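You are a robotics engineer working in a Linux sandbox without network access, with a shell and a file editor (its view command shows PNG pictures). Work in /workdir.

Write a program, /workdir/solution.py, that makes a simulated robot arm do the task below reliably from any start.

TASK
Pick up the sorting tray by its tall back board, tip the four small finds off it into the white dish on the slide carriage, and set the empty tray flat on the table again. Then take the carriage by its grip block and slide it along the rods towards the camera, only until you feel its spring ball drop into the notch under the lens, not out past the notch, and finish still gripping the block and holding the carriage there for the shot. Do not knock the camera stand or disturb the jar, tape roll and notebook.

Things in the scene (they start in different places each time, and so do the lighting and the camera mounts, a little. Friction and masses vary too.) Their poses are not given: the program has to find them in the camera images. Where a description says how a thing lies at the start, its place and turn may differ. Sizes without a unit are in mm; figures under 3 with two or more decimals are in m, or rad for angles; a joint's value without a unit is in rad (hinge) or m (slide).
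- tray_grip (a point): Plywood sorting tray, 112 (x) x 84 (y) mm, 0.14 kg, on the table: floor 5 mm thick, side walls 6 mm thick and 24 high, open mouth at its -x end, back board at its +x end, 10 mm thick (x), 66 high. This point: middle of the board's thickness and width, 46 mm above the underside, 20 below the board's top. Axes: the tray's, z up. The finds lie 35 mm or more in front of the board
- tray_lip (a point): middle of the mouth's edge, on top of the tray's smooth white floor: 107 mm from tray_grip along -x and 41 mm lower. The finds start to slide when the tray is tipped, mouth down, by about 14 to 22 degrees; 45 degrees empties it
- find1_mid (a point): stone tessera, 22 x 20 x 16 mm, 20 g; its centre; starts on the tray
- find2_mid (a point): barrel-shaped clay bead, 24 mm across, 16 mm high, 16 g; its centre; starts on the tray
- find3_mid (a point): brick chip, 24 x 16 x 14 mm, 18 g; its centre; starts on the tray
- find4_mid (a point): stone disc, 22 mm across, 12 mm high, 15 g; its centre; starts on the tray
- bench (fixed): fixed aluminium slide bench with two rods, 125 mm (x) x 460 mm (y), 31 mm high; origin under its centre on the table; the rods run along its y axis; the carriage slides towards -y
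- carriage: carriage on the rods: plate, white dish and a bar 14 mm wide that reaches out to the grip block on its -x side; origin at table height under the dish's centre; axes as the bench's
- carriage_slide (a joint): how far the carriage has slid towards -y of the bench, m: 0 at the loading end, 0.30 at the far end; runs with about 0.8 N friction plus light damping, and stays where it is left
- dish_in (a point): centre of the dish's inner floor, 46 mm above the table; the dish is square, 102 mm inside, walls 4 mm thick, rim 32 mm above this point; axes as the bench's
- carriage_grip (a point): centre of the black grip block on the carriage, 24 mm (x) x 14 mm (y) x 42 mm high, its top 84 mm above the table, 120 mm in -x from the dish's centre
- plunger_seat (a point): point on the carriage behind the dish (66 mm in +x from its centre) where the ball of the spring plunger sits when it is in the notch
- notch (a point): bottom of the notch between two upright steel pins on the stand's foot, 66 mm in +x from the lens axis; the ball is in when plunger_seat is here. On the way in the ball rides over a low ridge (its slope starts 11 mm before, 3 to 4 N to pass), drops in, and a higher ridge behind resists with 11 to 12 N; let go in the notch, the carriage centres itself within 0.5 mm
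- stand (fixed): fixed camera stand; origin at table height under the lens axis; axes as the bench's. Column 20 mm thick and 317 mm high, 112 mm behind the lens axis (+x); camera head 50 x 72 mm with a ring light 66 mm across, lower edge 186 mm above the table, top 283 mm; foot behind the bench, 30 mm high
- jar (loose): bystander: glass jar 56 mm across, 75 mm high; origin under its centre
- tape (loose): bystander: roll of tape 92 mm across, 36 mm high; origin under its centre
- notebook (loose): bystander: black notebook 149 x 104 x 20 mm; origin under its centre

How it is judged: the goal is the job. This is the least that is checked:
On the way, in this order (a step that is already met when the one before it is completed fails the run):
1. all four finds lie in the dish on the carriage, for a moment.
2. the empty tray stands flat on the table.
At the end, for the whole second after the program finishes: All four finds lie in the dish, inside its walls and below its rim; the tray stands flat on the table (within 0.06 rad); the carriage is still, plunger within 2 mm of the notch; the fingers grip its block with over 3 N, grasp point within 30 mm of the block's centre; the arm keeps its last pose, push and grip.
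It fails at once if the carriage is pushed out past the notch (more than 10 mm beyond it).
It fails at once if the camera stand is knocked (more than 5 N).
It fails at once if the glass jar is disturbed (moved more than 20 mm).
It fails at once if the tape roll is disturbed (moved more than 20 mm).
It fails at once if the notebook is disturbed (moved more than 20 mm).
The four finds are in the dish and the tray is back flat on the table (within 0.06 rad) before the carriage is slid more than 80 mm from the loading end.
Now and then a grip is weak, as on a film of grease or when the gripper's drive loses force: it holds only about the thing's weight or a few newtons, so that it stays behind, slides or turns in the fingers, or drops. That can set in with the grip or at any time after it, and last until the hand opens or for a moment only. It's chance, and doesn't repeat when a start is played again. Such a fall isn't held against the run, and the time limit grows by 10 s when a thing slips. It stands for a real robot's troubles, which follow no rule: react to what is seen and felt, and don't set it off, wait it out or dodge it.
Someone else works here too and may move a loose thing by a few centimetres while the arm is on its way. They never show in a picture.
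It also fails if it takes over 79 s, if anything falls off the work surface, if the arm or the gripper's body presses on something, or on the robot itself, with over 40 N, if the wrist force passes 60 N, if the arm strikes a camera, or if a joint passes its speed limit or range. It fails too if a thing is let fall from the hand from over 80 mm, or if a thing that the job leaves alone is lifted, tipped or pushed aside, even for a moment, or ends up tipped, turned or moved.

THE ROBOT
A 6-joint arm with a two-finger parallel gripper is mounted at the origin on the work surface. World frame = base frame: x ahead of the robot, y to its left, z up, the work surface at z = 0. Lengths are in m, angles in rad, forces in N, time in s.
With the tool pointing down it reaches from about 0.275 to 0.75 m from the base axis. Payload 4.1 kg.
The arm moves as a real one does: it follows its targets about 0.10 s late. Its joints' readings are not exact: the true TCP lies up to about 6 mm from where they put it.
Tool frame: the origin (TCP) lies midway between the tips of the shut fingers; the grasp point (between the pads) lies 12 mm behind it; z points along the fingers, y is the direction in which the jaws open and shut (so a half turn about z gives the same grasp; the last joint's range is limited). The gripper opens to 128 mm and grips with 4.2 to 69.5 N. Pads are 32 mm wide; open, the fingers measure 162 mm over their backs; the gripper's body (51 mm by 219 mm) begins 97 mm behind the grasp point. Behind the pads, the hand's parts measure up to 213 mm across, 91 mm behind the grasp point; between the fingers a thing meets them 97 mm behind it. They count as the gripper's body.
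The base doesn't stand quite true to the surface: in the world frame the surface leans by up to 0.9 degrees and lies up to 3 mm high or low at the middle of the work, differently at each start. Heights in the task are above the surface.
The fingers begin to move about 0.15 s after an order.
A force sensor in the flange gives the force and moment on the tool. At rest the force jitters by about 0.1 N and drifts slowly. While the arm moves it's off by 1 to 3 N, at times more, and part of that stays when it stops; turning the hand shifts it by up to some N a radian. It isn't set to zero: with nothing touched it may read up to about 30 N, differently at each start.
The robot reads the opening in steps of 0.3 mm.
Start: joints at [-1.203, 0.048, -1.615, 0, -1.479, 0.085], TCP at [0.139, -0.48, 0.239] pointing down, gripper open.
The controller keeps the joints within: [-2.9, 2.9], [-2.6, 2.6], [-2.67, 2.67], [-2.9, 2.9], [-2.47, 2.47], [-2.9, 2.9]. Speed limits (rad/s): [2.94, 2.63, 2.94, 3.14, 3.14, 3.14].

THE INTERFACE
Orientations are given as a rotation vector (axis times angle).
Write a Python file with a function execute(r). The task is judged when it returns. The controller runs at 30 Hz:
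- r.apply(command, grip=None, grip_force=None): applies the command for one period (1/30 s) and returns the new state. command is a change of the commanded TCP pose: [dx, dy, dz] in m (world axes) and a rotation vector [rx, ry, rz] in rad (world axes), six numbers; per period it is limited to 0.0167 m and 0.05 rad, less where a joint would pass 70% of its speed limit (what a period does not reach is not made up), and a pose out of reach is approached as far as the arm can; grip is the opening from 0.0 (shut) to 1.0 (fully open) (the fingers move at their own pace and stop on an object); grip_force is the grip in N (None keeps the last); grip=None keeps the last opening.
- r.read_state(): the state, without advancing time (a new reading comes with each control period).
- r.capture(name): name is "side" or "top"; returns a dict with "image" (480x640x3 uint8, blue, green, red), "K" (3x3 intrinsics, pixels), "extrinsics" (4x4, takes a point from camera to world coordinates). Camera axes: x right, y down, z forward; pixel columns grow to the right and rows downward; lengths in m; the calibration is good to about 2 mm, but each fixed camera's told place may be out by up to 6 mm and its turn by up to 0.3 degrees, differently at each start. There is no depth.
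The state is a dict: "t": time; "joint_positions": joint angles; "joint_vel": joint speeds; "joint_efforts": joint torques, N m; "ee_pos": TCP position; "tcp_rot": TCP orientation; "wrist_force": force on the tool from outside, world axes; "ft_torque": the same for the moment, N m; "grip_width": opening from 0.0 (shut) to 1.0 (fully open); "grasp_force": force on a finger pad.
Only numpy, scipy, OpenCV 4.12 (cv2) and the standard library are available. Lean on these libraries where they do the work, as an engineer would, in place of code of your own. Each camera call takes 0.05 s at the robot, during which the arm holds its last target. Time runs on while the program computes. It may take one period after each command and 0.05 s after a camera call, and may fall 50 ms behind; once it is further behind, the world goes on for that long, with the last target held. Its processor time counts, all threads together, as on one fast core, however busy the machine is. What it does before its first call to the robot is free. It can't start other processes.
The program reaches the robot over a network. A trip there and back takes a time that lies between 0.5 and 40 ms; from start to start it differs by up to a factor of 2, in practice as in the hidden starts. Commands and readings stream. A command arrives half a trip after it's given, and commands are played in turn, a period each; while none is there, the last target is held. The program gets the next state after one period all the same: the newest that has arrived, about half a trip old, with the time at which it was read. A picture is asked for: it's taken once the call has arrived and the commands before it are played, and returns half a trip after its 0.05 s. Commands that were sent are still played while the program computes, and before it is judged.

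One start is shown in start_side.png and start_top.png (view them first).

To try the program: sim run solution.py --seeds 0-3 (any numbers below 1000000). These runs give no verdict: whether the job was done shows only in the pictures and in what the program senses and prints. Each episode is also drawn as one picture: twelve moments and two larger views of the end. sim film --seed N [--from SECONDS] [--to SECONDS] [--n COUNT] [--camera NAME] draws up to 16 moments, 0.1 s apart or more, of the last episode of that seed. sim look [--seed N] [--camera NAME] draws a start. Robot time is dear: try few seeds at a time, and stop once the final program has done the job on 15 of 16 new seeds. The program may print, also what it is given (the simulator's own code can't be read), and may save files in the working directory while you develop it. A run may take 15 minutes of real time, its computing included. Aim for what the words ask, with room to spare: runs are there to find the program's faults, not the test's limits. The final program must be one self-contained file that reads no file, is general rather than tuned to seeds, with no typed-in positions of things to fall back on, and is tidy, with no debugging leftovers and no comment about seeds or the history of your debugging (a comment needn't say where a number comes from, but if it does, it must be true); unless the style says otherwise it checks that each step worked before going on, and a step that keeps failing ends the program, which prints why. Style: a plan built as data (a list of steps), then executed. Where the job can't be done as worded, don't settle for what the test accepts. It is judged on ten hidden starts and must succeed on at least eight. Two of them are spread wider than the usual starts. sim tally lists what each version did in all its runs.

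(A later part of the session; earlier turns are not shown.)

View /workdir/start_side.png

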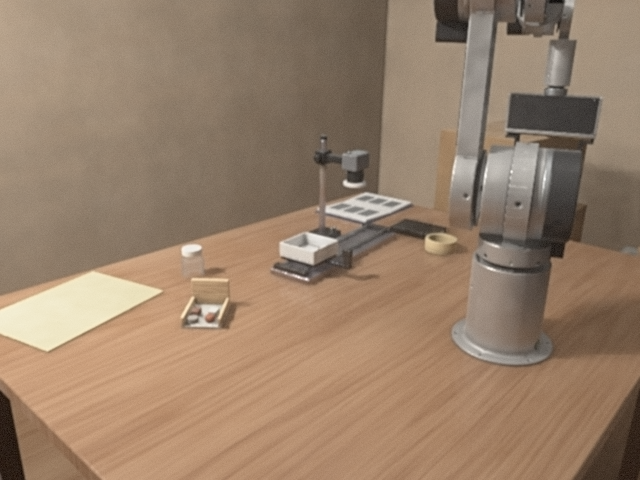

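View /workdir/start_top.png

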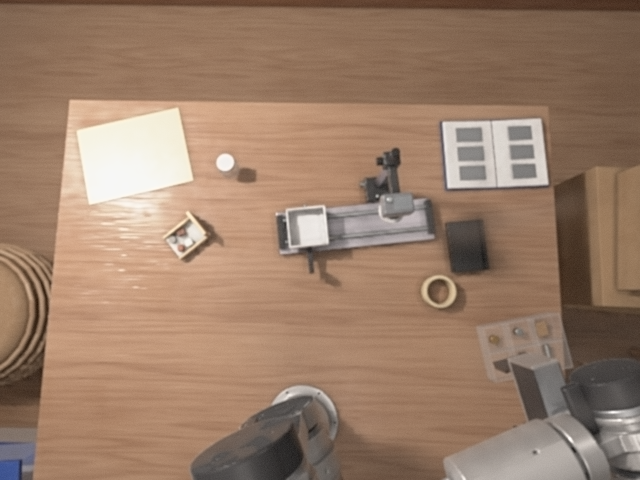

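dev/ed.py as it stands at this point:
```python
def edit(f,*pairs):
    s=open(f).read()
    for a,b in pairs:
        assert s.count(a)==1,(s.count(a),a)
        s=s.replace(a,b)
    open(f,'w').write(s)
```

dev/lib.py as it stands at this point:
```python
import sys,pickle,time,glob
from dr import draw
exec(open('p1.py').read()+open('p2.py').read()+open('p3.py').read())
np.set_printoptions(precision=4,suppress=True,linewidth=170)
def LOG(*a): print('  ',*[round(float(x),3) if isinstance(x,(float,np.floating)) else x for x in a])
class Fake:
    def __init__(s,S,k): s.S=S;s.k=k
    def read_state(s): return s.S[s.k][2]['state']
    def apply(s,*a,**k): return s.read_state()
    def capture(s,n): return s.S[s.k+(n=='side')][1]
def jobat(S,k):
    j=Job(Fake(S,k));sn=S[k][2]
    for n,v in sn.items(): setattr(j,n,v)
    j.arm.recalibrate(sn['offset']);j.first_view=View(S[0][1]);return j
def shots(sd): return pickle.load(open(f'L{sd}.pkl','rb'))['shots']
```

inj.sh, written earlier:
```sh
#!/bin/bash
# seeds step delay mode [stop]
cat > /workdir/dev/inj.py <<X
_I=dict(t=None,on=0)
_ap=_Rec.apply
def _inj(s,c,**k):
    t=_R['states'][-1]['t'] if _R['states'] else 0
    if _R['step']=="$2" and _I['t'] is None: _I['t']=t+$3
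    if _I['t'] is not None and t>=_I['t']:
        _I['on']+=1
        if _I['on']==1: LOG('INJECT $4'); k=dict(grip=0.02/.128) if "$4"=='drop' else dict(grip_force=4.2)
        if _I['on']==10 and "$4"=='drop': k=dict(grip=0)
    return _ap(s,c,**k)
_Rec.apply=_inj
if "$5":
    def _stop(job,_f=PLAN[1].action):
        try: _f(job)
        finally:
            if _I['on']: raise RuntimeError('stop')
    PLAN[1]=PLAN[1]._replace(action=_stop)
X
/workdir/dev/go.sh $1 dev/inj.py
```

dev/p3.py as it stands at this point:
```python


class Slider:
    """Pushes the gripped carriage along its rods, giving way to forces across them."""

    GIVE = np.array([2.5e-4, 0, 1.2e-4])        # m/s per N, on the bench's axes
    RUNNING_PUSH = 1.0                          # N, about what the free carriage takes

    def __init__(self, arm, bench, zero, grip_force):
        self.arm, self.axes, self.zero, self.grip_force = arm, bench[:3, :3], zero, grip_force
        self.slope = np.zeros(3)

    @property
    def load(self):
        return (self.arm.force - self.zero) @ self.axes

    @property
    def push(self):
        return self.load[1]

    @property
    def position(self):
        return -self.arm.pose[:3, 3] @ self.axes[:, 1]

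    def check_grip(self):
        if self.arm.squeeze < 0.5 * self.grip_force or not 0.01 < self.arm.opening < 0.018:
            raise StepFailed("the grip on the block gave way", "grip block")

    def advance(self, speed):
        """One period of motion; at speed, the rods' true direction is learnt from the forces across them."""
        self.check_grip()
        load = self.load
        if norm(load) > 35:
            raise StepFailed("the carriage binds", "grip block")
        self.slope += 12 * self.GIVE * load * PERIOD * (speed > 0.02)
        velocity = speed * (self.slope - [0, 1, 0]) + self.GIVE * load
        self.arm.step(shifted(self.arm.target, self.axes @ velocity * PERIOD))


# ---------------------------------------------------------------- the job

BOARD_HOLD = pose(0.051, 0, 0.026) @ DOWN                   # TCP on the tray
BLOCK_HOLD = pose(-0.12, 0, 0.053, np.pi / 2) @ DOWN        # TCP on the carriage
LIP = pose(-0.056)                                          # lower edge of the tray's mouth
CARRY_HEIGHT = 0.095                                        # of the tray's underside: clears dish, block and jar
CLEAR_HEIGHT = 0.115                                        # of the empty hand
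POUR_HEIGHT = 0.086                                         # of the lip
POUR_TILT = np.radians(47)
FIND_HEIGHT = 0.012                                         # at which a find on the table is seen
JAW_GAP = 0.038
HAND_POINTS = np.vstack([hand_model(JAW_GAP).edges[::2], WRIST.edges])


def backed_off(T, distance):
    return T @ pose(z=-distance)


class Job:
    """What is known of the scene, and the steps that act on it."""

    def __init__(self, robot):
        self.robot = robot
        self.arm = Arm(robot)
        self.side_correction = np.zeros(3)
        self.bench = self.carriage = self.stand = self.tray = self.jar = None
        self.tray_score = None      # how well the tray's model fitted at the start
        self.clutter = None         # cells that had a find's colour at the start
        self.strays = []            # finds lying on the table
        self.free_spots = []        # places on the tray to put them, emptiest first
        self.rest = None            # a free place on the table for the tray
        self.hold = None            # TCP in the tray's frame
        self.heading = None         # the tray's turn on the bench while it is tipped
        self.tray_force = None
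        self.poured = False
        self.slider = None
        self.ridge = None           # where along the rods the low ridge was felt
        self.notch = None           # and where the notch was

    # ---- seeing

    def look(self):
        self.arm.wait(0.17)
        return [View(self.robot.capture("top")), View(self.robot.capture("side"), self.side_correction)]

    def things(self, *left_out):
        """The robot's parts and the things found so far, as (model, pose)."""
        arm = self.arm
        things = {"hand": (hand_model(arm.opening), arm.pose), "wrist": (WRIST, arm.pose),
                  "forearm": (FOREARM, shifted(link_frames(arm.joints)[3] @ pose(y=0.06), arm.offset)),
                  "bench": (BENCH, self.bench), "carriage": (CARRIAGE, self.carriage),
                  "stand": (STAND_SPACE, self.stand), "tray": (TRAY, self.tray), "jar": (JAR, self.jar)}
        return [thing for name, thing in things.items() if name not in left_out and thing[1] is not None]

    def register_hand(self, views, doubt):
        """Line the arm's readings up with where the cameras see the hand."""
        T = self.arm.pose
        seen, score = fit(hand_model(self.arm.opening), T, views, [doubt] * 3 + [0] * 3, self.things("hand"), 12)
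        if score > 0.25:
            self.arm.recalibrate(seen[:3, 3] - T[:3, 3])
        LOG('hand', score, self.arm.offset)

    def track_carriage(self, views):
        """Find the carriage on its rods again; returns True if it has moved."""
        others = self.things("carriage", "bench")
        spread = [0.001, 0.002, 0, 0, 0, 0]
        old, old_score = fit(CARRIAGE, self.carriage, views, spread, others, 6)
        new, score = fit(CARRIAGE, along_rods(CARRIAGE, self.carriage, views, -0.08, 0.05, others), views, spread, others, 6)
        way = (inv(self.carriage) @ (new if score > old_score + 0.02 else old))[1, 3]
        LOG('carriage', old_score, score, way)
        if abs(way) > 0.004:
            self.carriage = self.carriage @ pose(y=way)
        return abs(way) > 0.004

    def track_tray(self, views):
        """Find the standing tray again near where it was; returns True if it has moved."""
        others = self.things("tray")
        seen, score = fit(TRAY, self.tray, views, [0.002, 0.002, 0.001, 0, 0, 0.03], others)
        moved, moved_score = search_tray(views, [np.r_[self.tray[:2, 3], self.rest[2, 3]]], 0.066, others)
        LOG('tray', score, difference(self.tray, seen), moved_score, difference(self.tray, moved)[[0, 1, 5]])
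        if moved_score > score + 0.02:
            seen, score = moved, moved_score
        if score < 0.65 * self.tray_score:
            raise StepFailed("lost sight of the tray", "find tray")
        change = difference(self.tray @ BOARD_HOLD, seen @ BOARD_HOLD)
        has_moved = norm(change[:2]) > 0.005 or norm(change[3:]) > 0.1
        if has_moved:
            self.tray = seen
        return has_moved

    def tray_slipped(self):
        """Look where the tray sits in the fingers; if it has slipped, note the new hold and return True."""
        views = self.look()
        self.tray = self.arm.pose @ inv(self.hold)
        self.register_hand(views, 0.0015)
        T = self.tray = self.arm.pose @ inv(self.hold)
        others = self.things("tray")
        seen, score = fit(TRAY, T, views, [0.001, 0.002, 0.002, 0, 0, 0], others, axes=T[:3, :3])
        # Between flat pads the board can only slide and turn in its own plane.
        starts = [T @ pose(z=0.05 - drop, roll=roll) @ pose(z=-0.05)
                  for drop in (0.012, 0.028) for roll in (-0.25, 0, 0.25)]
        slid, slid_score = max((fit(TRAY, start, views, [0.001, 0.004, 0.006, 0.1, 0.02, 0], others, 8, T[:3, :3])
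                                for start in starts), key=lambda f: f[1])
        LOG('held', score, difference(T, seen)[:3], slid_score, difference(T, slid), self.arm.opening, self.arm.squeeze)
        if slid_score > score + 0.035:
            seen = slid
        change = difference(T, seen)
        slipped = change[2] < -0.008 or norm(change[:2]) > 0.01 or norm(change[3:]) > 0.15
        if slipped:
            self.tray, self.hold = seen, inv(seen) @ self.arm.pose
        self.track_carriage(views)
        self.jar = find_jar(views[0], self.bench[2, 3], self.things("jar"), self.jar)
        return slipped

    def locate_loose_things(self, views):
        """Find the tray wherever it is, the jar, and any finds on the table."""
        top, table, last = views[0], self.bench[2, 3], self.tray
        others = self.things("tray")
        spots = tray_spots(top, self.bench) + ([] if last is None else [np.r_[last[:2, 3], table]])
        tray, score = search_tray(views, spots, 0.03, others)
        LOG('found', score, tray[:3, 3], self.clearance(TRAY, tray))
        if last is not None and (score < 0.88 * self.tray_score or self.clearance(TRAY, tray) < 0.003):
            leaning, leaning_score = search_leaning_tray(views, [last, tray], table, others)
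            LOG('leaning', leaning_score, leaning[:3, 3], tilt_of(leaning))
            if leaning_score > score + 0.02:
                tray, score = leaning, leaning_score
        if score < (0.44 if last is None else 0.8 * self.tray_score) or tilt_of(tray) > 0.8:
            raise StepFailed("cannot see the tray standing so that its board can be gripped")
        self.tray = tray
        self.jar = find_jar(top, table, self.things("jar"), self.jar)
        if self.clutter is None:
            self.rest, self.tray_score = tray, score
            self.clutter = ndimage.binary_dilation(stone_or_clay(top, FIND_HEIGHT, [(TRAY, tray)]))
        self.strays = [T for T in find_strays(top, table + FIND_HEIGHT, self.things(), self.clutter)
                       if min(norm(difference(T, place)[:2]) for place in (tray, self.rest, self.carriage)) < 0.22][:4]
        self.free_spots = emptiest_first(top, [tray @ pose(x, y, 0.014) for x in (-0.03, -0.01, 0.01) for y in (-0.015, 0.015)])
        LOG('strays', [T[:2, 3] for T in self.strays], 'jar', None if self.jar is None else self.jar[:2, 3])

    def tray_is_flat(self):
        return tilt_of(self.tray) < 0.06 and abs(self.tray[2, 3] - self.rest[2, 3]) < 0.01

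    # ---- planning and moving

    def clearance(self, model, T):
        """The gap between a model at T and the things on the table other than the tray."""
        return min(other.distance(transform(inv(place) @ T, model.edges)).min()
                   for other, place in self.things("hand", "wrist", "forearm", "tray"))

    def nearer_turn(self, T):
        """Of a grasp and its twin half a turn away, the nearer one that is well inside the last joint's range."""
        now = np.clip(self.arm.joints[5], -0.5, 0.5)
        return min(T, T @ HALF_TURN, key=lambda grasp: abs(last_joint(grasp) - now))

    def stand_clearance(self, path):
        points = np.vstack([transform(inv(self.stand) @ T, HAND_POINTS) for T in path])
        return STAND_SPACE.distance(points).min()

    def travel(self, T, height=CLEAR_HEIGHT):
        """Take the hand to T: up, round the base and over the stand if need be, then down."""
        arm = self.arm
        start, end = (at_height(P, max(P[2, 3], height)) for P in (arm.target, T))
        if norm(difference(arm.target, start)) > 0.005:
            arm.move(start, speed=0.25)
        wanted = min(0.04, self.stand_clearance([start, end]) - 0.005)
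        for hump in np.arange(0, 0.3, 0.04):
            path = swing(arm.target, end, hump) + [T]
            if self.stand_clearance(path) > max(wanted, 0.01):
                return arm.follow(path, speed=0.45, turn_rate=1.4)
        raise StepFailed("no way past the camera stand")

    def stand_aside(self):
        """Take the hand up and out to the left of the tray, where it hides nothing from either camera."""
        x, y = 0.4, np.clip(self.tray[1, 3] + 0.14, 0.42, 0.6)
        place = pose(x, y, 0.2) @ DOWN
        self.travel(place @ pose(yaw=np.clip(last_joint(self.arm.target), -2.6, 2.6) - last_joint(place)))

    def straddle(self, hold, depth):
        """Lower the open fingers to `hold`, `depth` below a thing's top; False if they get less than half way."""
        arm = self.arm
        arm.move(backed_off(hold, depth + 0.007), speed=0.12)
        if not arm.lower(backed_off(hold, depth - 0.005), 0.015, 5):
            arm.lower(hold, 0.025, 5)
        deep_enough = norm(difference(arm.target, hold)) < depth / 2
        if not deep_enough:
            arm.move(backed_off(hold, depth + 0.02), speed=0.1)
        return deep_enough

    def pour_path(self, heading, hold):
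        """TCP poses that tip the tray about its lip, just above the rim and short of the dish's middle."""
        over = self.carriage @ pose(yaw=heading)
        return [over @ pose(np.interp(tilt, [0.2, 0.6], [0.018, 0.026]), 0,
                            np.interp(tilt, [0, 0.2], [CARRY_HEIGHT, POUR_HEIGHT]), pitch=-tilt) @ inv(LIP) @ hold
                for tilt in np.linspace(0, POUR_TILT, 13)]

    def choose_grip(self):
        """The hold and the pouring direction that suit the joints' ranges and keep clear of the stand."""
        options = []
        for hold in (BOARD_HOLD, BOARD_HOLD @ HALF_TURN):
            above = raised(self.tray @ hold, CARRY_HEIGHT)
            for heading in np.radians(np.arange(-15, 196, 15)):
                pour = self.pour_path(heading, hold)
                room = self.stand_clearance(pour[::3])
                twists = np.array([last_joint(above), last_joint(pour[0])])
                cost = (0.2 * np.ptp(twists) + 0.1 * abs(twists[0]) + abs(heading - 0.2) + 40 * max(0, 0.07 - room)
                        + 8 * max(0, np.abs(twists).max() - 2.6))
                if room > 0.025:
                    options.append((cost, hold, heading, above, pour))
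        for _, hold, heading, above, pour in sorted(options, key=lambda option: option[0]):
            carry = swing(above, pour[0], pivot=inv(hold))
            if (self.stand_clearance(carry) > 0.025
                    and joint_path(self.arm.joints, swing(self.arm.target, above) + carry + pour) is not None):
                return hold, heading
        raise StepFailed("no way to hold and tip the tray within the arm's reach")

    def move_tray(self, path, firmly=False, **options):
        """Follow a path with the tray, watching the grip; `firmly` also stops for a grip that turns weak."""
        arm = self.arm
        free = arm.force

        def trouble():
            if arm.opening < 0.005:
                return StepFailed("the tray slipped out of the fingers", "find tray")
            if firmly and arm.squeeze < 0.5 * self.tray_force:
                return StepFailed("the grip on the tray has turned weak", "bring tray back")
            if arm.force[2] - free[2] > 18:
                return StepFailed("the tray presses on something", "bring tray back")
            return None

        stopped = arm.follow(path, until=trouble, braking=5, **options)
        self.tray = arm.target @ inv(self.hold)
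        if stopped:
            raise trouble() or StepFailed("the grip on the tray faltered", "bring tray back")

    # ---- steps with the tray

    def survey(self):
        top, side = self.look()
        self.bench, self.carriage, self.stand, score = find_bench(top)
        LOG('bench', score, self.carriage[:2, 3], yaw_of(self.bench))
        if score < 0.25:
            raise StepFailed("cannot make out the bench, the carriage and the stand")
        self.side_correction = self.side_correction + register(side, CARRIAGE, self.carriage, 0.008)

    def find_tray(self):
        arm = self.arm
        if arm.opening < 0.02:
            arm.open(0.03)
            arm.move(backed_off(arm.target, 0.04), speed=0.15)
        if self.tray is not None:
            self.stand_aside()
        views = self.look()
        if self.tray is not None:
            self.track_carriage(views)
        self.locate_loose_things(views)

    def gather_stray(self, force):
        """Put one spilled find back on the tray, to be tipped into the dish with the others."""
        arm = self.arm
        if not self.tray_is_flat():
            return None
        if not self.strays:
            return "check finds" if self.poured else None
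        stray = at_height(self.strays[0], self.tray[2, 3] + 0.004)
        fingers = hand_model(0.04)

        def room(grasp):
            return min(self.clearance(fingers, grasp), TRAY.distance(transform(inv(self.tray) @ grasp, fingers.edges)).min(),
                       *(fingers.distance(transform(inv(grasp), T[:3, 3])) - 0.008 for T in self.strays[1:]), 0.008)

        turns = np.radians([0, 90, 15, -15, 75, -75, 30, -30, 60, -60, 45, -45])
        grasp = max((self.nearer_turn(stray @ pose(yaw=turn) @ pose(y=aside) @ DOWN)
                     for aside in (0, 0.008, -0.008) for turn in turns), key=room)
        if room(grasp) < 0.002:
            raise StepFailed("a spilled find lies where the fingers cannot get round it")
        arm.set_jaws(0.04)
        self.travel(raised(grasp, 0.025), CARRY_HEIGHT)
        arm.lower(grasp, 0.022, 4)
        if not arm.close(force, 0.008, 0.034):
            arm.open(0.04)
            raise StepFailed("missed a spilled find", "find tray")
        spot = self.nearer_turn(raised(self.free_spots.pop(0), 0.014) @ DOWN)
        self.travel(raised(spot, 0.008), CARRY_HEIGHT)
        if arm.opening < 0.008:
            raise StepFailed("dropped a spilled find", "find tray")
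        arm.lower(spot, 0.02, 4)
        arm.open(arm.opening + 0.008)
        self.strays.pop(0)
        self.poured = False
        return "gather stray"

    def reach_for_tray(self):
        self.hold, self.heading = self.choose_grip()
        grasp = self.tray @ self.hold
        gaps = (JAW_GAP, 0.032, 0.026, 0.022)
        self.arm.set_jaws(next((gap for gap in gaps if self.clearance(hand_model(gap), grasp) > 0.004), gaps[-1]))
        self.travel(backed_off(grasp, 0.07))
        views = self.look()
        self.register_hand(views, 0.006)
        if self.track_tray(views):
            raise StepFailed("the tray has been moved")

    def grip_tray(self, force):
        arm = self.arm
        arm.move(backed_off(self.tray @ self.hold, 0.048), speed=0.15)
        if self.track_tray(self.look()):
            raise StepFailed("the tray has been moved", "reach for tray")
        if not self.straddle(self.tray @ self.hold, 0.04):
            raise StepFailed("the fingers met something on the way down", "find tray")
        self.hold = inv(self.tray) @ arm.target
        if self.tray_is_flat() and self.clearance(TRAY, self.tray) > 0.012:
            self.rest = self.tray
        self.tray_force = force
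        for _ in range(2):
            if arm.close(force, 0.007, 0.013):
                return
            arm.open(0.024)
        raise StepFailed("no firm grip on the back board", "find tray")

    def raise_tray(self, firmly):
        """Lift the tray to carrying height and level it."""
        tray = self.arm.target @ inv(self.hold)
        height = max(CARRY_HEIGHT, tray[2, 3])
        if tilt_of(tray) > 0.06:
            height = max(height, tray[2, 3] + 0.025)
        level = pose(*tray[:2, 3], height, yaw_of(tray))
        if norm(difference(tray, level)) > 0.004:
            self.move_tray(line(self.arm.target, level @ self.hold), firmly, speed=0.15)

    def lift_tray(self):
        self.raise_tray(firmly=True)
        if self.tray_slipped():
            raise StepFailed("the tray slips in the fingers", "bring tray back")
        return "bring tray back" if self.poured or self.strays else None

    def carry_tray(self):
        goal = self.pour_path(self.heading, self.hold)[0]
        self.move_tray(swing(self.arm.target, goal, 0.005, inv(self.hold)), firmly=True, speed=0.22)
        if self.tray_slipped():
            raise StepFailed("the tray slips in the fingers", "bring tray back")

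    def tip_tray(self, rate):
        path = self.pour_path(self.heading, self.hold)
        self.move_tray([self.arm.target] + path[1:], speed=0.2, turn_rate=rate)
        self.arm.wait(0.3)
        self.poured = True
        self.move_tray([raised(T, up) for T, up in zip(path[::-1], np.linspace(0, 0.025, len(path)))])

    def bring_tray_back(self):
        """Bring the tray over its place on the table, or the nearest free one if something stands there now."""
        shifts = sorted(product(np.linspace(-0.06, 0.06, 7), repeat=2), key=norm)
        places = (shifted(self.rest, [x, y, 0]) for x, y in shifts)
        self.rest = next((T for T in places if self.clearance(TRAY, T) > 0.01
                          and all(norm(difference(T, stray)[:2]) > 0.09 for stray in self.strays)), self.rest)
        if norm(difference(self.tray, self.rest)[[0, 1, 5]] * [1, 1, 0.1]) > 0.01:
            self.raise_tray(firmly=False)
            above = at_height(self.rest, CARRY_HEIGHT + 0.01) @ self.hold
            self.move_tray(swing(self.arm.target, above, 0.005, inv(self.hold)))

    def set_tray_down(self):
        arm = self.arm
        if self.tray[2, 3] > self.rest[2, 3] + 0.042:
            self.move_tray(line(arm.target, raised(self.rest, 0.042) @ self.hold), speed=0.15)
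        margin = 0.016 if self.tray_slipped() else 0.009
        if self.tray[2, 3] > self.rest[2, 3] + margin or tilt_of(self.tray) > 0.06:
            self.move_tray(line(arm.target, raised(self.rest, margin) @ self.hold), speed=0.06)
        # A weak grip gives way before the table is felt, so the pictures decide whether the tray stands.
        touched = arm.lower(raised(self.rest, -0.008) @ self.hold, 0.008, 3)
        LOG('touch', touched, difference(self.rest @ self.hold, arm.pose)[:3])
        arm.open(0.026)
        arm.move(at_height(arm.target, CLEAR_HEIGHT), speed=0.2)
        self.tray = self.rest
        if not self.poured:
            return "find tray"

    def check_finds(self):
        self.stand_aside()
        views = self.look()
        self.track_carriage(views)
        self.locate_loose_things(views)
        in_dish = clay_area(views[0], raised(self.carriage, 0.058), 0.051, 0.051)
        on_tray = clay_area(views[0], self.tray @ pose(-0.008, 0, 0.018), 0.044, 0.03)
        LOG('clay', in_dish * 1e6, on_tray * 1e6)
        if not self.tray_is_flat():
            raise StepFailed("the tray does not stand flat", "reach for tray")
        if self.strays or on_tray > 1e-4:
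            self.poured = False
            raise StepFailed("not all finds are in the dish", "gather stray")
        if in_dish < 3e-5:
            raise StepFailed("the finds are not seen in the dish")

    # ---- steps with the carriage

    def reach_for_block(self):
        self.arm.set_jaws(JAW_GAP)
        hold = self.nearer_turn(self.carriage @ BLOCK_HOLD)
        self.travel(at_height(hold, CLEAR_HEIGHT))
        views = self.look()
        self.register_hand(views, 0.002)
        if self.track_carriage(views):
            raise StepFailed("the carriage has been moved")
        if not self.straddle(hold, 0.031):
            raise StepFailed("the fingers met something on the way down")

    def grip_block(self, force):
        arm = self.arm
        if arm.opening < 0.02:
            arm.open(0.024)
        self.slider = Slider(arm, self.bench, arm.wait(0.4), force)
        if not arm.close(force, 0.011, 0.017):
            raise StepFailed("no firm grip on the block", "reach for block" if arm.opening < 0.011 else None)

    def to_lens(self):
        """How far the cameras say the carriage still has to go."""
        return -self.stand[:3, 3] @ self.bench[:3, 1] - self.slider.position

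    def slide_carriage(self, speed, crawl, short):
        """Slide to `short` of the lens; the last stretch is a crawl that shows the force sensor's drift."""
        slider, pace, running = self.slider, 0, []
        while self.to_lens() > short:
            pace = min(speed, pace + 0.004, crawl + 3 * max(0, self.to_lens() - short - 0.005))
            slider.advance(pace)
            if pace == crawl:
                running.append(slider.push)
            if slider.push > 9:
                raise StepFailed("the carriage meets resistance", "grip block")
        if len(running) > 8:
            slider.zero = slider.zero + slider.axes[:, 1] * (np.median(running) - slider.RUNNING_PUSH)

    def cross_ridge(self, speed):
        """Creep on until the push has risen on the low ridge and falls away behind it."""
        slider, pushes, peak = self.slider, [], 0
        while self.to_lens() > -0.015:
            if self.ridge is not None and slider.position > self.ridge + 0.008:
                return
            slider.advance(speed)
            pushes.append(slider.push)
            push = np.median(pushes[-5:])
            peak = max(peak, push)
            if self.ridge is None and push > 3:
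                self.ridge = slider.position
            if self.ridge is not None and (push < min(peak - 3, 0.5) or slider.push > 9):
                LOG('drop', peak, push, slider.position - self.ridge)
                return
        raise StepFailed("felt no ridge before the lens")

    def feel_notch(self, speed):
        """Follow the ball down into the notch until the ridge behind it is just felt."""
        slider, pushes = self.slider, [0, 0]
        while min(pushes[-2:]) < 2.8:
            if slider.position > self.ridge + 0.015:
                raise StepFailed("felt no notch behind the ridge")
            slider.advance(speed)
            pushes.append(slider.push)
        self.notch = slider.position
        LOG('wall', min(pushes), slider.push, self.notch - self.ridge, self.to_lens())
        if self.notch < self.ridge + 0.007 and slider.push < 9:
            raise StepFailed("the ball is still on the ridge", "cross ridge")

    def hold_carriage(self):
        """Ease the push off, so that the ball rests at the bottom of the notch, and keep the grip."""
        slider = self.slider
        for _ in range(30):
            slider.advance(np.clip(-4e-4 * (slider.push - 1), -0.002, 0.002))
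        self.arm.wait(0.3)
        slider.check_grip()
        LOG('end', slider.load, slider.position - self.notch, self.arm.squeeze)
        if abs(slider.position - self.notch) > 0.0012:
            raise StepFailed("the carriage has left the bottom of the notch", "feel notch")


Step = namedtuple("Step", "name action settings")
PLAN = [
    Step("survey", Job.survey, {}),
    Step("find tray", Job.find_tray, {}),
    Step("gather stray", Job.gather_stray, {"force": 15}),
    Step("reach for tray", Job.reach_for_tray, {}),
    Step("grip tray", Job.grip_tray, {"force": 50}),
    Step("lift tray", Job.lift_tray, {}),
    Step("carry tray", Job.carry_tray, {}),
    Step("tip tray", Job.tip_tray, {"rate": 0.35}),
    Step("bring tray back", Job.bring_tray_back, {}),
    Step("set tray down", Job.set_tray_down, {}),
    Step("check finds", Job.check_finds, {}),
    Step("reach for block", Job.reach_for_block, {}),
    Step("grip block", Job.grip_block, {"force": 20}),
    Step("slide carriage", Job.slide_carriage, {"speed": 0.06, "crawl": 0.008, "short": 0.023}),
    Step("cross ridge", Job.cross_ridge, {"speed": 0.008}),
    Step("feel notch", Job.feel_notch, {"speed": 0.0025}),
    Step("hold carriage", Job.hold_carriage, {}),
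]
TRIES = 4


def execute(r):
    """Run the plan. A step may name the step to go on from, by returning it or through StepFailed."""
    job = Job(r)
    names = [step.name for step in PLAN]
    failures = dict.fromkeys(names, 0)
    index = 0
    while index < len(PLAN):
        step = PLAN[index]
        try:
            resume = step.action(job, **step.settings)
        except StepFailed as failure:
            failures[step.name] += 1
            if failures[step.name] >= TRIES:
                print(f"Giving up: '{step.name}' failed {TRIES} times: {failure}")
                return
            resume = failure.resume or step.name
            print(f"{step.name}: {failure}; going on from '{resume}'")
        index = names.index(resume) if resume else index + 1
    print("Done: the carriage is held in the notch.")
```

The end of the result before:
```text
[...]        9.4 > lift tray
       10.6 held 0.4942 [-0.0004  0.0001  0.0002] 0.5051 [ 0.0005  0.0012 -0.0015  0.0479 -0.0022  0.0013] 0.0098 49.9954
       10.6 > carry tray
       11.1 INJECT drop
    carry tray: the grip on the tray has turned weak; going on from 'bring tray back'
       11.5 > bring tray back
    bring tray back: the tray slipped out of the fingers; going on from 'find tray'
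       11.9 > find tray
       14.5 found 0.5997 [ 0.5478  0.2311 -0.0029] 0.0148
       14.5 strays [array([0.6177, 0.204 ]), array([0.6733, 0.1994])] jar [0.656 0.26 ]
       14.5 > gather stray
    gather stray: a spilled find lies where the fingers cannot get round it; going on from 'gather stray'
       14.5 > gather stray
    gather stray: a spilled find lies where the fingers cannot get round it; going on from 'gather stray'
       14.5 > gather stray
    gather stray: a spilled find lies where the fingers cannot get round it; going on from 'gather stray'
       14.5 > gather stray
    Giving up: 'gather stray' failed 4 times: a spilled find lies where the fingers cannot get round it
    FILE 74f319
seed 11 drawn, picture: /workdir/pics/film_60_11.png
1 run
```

```bash
cd /workdir/dev
python3 - <<'E'
from ed import edit
s=open('p3.py').read()
a=s.index("        stray = at_height(self.strays[0]");b=s.index("        arm.set_jaws(0.04)")
s=s[:a]+'''        for stray in self.strays:
            grasp = self.stray_grasp(stray)
            if grasp is not None:
                break
        else:
            raise StepFailed("no room for the fingers round a spilled find, so the tray must move", "reach for tray")
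'''+s[b:]
open('p3.py','w').write(s)
edit('p3.py',
("arm.set_jaws(0.04)","arm.set_jaws(JAW_GAP)"),("arm.open(0.04)","arm.open(JAW_GAP)"),
("        self.strays.pop(0)\n","        self.strays = [T for T in self.strays if T is not stray]\n"),
("    def move_tray(",'''    def stray_grasp(self, stray):
        """The grasp on a find on the table that leaves the fingers most room; None if none leaves any."""
        fingers = hand_model(JAW_GAP)

        def room(grasp):
            gaps = [fingers.distance(transform(inv(grasp), T[:3, 3])) - 0.008 for T in self.strays if T is not stray]
            to_tray = TRAY.distance(transform(inv(self.tray) @ grasp, fingers.edges)).min()
            return min(0.006, to_tray, self.clearance(fingers, grasp), *gaps)

        centre = at_height(stray, self.tray[2, 3] + 0.004)
        turns = np.radians([0, 90, 15, -15, 75, -75, 30, -30, 60, -60, 45, -45])
        grasp = max((self.nearer_turn(centre @ pose(yaw=turn) @ pose(y=aside) @ DOWN)
                     for aside in (0, 0.009, -0.009) for turn in turns), key=room)
        return grasp if room(grasp) > 0.002 else None

    def move_tray('''),
("""        for _ in range(30):
            slider.advance(np.clip(-4e-4 * (slider.push - 1), -0.002, 0.002))""","""        for _ in range(36):
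            slider.advance(-2.5e-4 * np.clip(slider.push - 1.5, 0, 8))"""),
("+ self.GIVE * load\n","+ self.GIVE * (load - np.clip(load, -2, 2))\n"),
)
E
F='hand |carriage 0| > |bench|drawn|FILE|1 run'
(./inj.sh 11 "carry tray" 0.5 drop; ./inj.sh 12 "tip tray" 0.1 drop; ./inj.sh 17 "carry tray" 0.8 force; ./inj.sh 18 "tip tray" 0.5 force;  ./inj.sh 19 "cross ridge" 1.6 force; ./inj.sh 20 "bring tray back" 0.7 drop) | grep -Ev "$F"
```

```text
seed 11: ran (66.37 s, 3.01 s of it while the program computed)
  peaks (forces smoothed over 0.04 s; joint_speed as a share of its limit): {'wrist_N': 32.19, 'joint_speed': 0.5}
  printed:
       0.6 found 0.6078 [0.5361 0.2583 0.0007] 0.1713
       0.6 strays [] jar [0.656 0.26 ]
       4.3 tray 0.5269 [ 0.0002 -0.0005  0.0005  0.      0.     -0.0035] 0.5271 [-0.0001 -0.0003 -0.0003]
       5.5 tray 0.5073 [-0.0002 -0.0002  0.0003  0.      0.      0.0036] 0.5077 [-0.0004 -0.0002  0.003 ]
       10.6 held 0.4926 [-0.0004 -0.0003  0.0002] 0.5057 [ 0.0004  0.0016 -0.0015  0.0569 -0.0008  0.0014] 0.0098 49.9962
       11.1 INJECT drop
    carry tray: the grip on the tray has turned weak; going on from 'bring tray back'
    bring tray back: the tray slipped out of the fingers; going on from 'find tray'
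       14.5 found 0.5864 [ 0.5466  0.2345 -0.0019] 0.0186
       14.5 strays [array([0.6017, 0.4069])] jar [0.656 0.26 ]
       25.0 tray 0.5305 [ 0.     -0.0004 -0.0003  0.      0.      0.0071] 0.5259 [-0.0004 -0.0002  0.0027]
       26.1 tray 0.5078 [ 0.0004 -0.0003  0.0001  0.      0.      0.0098] 0.5081 [ 0.0005 -0.0003  0.0113]
       31.1 held 0.4935 [0.0002 0.0005 0.0022] 0.4994 [ 0.0014  0.0043  0.001   0.0742 -0.019   0.0006] 0.0098 49.9922
       34.3 held 0.4955 [ 0.0004 -0.0018  0.0038] 0.4952 [ 0.0005 -0.0016  0.0041  0.004  -0.0029  0.    ] 0.0098 49.9916
       43.1 held 0.4994 [-0.0001  0.0001  0.0013] 0.5129 [ 0.0012  0.0025  0.0011  0.0718 -0.0096 -0.0005] 0.0098 50.0007
       46.0 touch True [ 0.0003 -0.0004 -0.0017]
       48.8 found 0.6005 [ 0.5473  0.235  -0.0016] 0.0179
       48.8 strays [] jar [0.656 0.26 ]
       48.8 clay 192.0 0.0
       62.5 drop 5.2166 0.2097 0.0076
       63.5 wall -2.2145 3.7955 0.0104 -0.0011
       65.0 end [-1.7669 -1.3151 -2.266 ] -0.0001 19.9945
    Done: the carriage is held in the notch.
seed 12: ran (43.54 s, 2.15 s of it while the program computed)
  peaks (forces smoothed over 0.04 s; joint_speed as a share of its limit): {'wrist_N': 8.87, 'joint_speed': 0.5}
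  printed:
       0.6 found 0.655 [ 0.5723  0.2891 -0.0042] 0.0241
       0.6 strays [] jar [0.752 0.272]
       4.8 tray 0.5629 [ 0.     -0.0003  0.0002  0.      0.     -0.0027] 0.5575 [ 0.     -0.0002 -0.0023]
       6.0 tray 0.5575 [-0.0002 -0.0006  0.0004  0.      0.      0.003 ] 0.5516 [-0.0002 -0.0005  0.004 ]
       11.2 held 0.5946 [0.0008 0.0002 0.001 ] 0.6006 [ 0.0006  0.0001  0.0008 -0.0051  0.0145 -0.    ] 0.0098 50.0025
       13.1 held 0.5119 [0.0009 0.0006 0.0003] 0.5251 [ 0.0001  0.0023  0.004   0.0772  0.0332 -0.    ] 0.0098 50.0014
       13.4 INJECT drop
       20.4 held 0.5335 [ 0.0022 -0.0021 -0.0029] 0.6232 [ 0.0036 -0.0034 -0.026  -0.0387 -0.0208  0.    ] 0.0098 48.8786
       23.0 touch True [ 0.0003 -0.0004  0.0032]
       25.8 found 0.6851 [ 0.5726  0.2882 -0.0036] 0.0233
       25.8 strays [] jar [0.752 0.272]
       25.8 clay 672.0 0.0
       39.3 drop 4.8389 0.4388 0.0072
       40.7 wall -2.6613 3.8061 0.0108 -0.0002
       42.2 end [-0.0857  0.0263 -0.7197] -0.0001 20.0006
    Done: the carriage is held in the notch.
seed 17: ran (60.69 s, 3.12 s of it while the program computed)
  peaks (forces smoothed over 0.04 s; joint_speed as a share of its limit): {'wrist_N': 12.4, 'joint_speed': 0.5}
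  printed:
       0.6 found 0.6408 [0.4467 0.3437 0.0052] 0.2082
       0.6 strays [] jar [0.72  0.288]
       4.5 tray 0.6166 [-0.      0.      0.      0.      0.     -0.0007] 0.6163 [-0.0001  0.0001 -0.0006]
       5.7 tray 0.5835 [ 0.     -0.0001 -0.      0.      0.      0.0005] 0.5834 [ 0.     -0.0001  0.0007]
       10.8 held 0.5556 [ 0.0001  0.0011 -0.0015] 0.5564 [ 0.0003  0.0007 -0.0017 -0.0126 -0.0068 -0.    ] 0.0098 49.9505
       11.6 INJECT force
    carry tray: the grip on the tray has turned weak; going on from 'bring tray back'
       13.7 held 0.5511 [ 0.0002  0.0014 -0.0014] 0.5577 [ 0.0005  0.0014 -0.0017 -0.0094 -0.0201 -0.    ] 0.0101 4.2237
       16.3 touch True [ 0.0003 -0.0005  0.0001]
       19.1 found 0.5835 [0.4468 0.3447 0.0054] 0.1862
       19.1 strays [] jar [0.72  0.288]
       21.2 tray 0.6152 [ 0.     -0.0002 -0.0002  0.      0.     -0.003 ] 0.6152 [ 0.0001 -0.0002 -0.0028]
       22.3 tray 0.5778 [ 0.0001 -0.0003 -0.0001  0.      0.     -0.0024] 0.5779 [ 0.0002 -0.0003 -0.0024]
       27.4 held 0.5501 [ 0.0005  0.0005 -0.002 ] 0.5506 [ 0.0007  0.0013 -0.0016  0.0146 -0.0191  0.0014] 0.0098 49.9259
       30.0 held 0.5614 [-0.0002  0.0005  0.0001] 0.5627 [-0.0001  0.0007 -0.0005  0.0119 -0.007  -0.    ] 0.0098 49.9258
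       37.5 held 0.5717 [ 0.0005  0.0015 -0.0009] 0.5758 [ 0.0007  0.0017 -0.0017 -0.0043 -0.0128 -0.    ] 0.0098 49.9996
       40.1 touch True [ 0.0002 -0.0005  0.0006]
       42.9 found 0.5999 [0.4474 0.3459 0.0053] 0.1854
       42.9 strays [] jar [0.72  0.288]
       42.9 clay 400.0 0.0
       56.6 drop 4.8535 -0.0242 0.0073
       57.9 wall -2.6659 3.6474 0.0106 0.0001
       59.4 end [ 2.5751 -1.616  -3.7185] -0.0001 19.9978
    Done: the carriage is held in the notch.
seed 18: ran (43.18 s, 1.94 s of it while the program computed)
  peaks (forces smoothed over 0.04 s; joint_speed as a share of its limit): {'wrist_N': 7.29, 'joint_speed': 0.5}
  printed:
       0.6 found 0.61 [ 0.5011  0.227  -0.0024] 0.0731
       0.6 strays [] jar [0.74  0.256]
       4.2 tray 0.5455 [-0.0011 -0.0002  0.0002  0.      0.     -0.0037] 0.5468 [-0.0019 -0.0002  0.0067]
       5.3 tray 0.5124 [-0.0009  0.0001 -0.0001  0.      0.      0.0016] 0.511 [-0.001   0.0008  0.0215]
       10.4 held 0.5184 [ 0.0005  0.0003 -0.0001] 0.5169 [ 0.0007  0.0002 -0.0005  0.0051  0.0029  0.    ] 0.0098 49.9421
       12.7 held 0.4967 [ 0.0005 -0.0005  0.0031] 0.499 [ 0.0005 -0.0002  0.0027  0.0124  0.0107 -0.    ] 0.0098 49.9419
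       13.2 INJECT force
       20.5 held 0.5512 [-0.0001  0.0009 -0.0048] 0.5579 [ 0.0017  0.0003 -0.0059  0.0019 -0.0165 -0.    ] 0.0101 4.1998
       22.4 touch True [ 0.0004 -0.0005  0.0059]
       25.4 found 0.6224 [ 0.5028  0.2262 -0.0023] 0.0722
       25.4 strays [] jar [0.74  0.256]
       25.4 clay 784.0 0.0
       39.0 drop 5.3409 0.3029 0.0069
       40.4 wall -2.361 3.381 0.0104 0.0006
       41.9 end [ 2.5875 -1.4215 -0.7564] -0.0001 20.0054
    Done: the carriage is held in the notch.
seed 19: ran (51.34 s, 3.52 s of it while the program computed)
  peaks (forces smoothed over 0.04 s; joint_speed as a share of its limit): {'wrist_N': 7.82, 'joint_speed': 0.5}
  printed:
       0.6 found 0.6503 [ 0.4172  0.3627 -0.0014] 0.2472
       0.6 strays [] jar [0.664 0.252]
       4.6 tray 0.5692 [ 0.0002 -0.0001 -0.      0.      0.     -0.0022] 0.5694 [ 0.0002 -0.0001 -0.0034]
       5.7 tray 0.5638 [ 0.0001 -0.     -0.0001  0.      0.     -0.0059] 0.5643 [ 0.0001 -0.0001 -0.0071]
       10.9 held 0.5345 [-0.0002  0.0009  0.0013] 0.5536 [-0.0013  0.0026  0.0023  0.0851  0.056   0.    ] 0.0098 49.9498
       14.8 held 0.5808 [-0.0006  0.0004  0.0059] 0.5914 [-0.0005  0.0001  0.007  -0.0303 -0.0171  0.    ] 0.0098 49.9489
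       24.2 held 0.5536 [0.0003 0.0008 0.002 ] 0.5502 [-0.0005  0.0026 -0.0043  0.1192  0.1139 -0.0025] 0.0098 50.0015
       26.8 touch True [ 0.     -0.     -0.0004]
       29.6 found 0.5371 [0.4175 0.3627 0.0029] 0.1783
       29.6 leaning 0.5493 [0.4175 0.3637 0.0024] 0.0538
       29.6 strays [] jar [0.664 0.252]
       29.6 clay 736.0 0.0
       44.9 INJECT force
    cross ridge: the grip on the block gave way; going on from 'grip block'
       47.2 drop 3.1528 -0.0411 0.0075
       48.5 wall -2.5856 4.0184 0.0108 0.0006
       50.0 end [ 1.1995 -0.2285  3.6237] -0.0001 20.0066
    Done: the carriage is held in the notch.
seed 20: ran (53.46 s, 3.62 s of it while the program computed)
  peaks (forces smoothed over 0.04 s; joint_speed as a share of its limit): {'wrist_N': 7.87, 'joint_speed': 0.51}
  printed:
       0.6 found 0.7302 [0.5952 0.2699 0.0006] 0.1143
       0.6 strays [] jar [0.736 0.248]
       4.5 tray 0.6577 [-0.0002 -0.0005 -0.0001  0.      0.      0.0057] 0.6577 [-0.0001 -0.0005  0.0062]
       5.5 tray 0.622 [ 0.0003 -0.0005 -0.0005  0.      0.      0.0002] 0.6247 [ 0.0007 -0.0005 -0.0036]
    grip tray: no firm grip on the back board; going on from 'find tray'
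       13.7 found 0.7308 [0.5956 0.2703 0.    ] 0.043
       13.7 strays [] jar [0.736 0.248]
       16.1 tray 0.6522 [ 0.     -0.0002 -0.      0.      0.     -0.0002] 0.6578 [ 0.     -0.0001  0.0018]
       17.2 tray 0.6217 [ 0.0002 -0.0004 -0.0004  0.      0.     -0.0023] 0.629 [ 0.0005 -0.0005 -0.0019]
       22.3 held 0.5579 [ 0.0004  0.0004 -0.0007] 0.561 [ 0.0008  0.0006 -0.0011  0.0098 -0.0147 -0.    ] 0.0098 49.9192
       24.2 held 0.5683 [0.0001 0.0002 0.0006] 0.5715 [ 0.0003  0.      0.0002 -0.0196 -0.0111  0.    ] 0.0098 49.9194
       29.6 INJECT drop
    bring tray back: the tray slipped out of the fingers; going on from 'find tray'
       33.2 found 0.7177 [0.6351 0.1862 0.0003] 0.026
       33.2 strays [] jar [0.736 0.248]
       35.0 found 0.7203 [0.6351 0.1861 0.0003] 0.0261
       35.0 strays [] jar [0.736 0.248]
       35.0 clay 832.0 0.0
       49.1 drop 4.7026 0.4002 0.0066
       50.6 wall -1.9552 3.6584 0.0104 -0.0018
       52.1 end [ 4.8976  3.0424 -2.8754] 0.0 20.0004
    Done: the carriage is held in the notch.
```

```bash
cd /workdir/dev
cat > dish.py <<'E'
from lib import *
o=[]
for sd in sys.argv[1:]:
    d=pickle.load(open(f'L{sd}.pkl','rb'));S=d['shots'];k=[k for k in range(0,len(S),2) if S[k][2]['step'] in('check finds','find tray')][-1];j=jobat(S,k);v=j.look()[0]
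    im=np.vstack([draw(v,[],j.carriage[:3,3]+[0,0,.06],26,300),draw(v,[],j.tray[:3,3]+[0,0,.02],34,300)]);cv2.putText(im,sd,(5,20),0,.7,(0,0,255),2);o.append(im)
while len(o)%6:o.append(0*o[0])
cv2.imwrite('z.png',np.vstack([np.hstack(o[i:i+6]) for i in range(0,len(o),6)]))
E
python3 dish.py 11 12 17 18 19 20; python3 - <<'E'
from lib import *
d=pickle.load(open('L20.pkl','rb'))
print([(round(s['t'],2),round(s['grip_width']*128,1),round(s['grasp_force'],1)) for s in d['states'] if 8.8<s['t']<11.3][::2])
S=pickle.load(open('L11.pkl','rb'))['states'];F=np.array([s['wrist_force'] for s in S]);k=norm(F-np.median(F,0),axis=1).argmax()
for s in S[k-14:k+10:2]:print(s['step'],round(s['t'],2),s['wrist_force'],s['ee_pos'],s['target'][2].round(4),round(s['grip_width']*128,1))
E
```

View /workdir/dev/z.png

```text
[(8.83, 37.9, 0.0), (8.9, 37.9, 0.0), (8.97, 37.9, 0.0), (9.03, 37.9, 0.0), (9.1, 30.8, 0.0), (9.17, 18.3, 0.0), (9.23, 9.8, 49.9), (9.3, 9.8, 49.9), (9.37, 9.8, 49.9), (9.43, 9.8, 21.1), (9.5, 10.1, 5.4), (9.57, 10.1, 4.9), (9.63, 10.1, 4.9), (9.7, 12.4, 0.0), (9.77, 20.7, 0.0), (9.83, 23.1, 0.0), (9.9, 23.7, 0.0), (9.97, 24.0, 0.0), (10.03, 24.0, 0.0), (10.1, 24.0, 0.0), (10.17, 24.0, 0.0), (10.23, 21.6, 0.0), (10.3, 10.9, 0.0), (10.37, 9.8, 49.9), (10.43, 9.8, 49.9), (10.5, 9.8, 49.9), (10.57, 9.8, 23.8), (10.63, 9.8, 22.3), (10.7, 9.8, 22.3), (10.77, 9.8, 22.3), (10.83, 9.8, 22.3), (10.9, 17.2, 0.0), (10.97, 22.2, 0.0), (11.03, 23.7, 0.0), (11.1, 24.0, 0.0), (11.17, 24.0, 0.0), (11.23, 24.0, 0.0)]
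grip tray 28.82 [-3.3602  6.7766 -2.8425] [0.5029 0.246  0.0295] 0.027 37.9
grip tray 28.88 [-3.1397  6.1636 -2.9096] [0.503  0.246  0.0279] 0.0254 37.9
grip tray 28.95 [-2.8444  6.5542 -3.2796] [0.5029 0.246  0.0262] 0.0238 37.9
grip tray 29.02 [-3.3914  6.6194 -3.071 ] [0.5029 0.246  0.0246] 0.0222 37.9
grip tray 29.08 [-3.4851  6.8825 -3.044 ] [0.5029 0.246  0.023 ] 0.0205 37.9
grip tray 29.15 [-3.4732  7.0531 -3.1566] [0.5029 0.246  0.0214] 0.0189 37.9
grip tray 29.22 [-3.2408  6.9676 -3.0714] [0.503  0.246  0.0197] 0.0173 37.9
grip tray 29.28 [-11.2656   7.2621  36.0678] [0.5033 0.2461 0.019 ] 0.0157 37.9
grip tray 29.35 [-4.9112  5.6148  7.2627] [0.5037 0.2462 0.0193] 0.0207 37.9
grip tray 29.42 [-3.2046  6.4397 -3.4448] [0.5035 0.2461 0.0202] 0.0207 37.9
grip tray 29.48 [-3.4431  6.7179 -2.6777] [0.5034 0.246  0.0208] 0.0207 35.5
grip tray 29.55 [-3.2871  6.5293 -2.9086] [0.5032 0.2459 0.021 ] 0.0207 24.9
```

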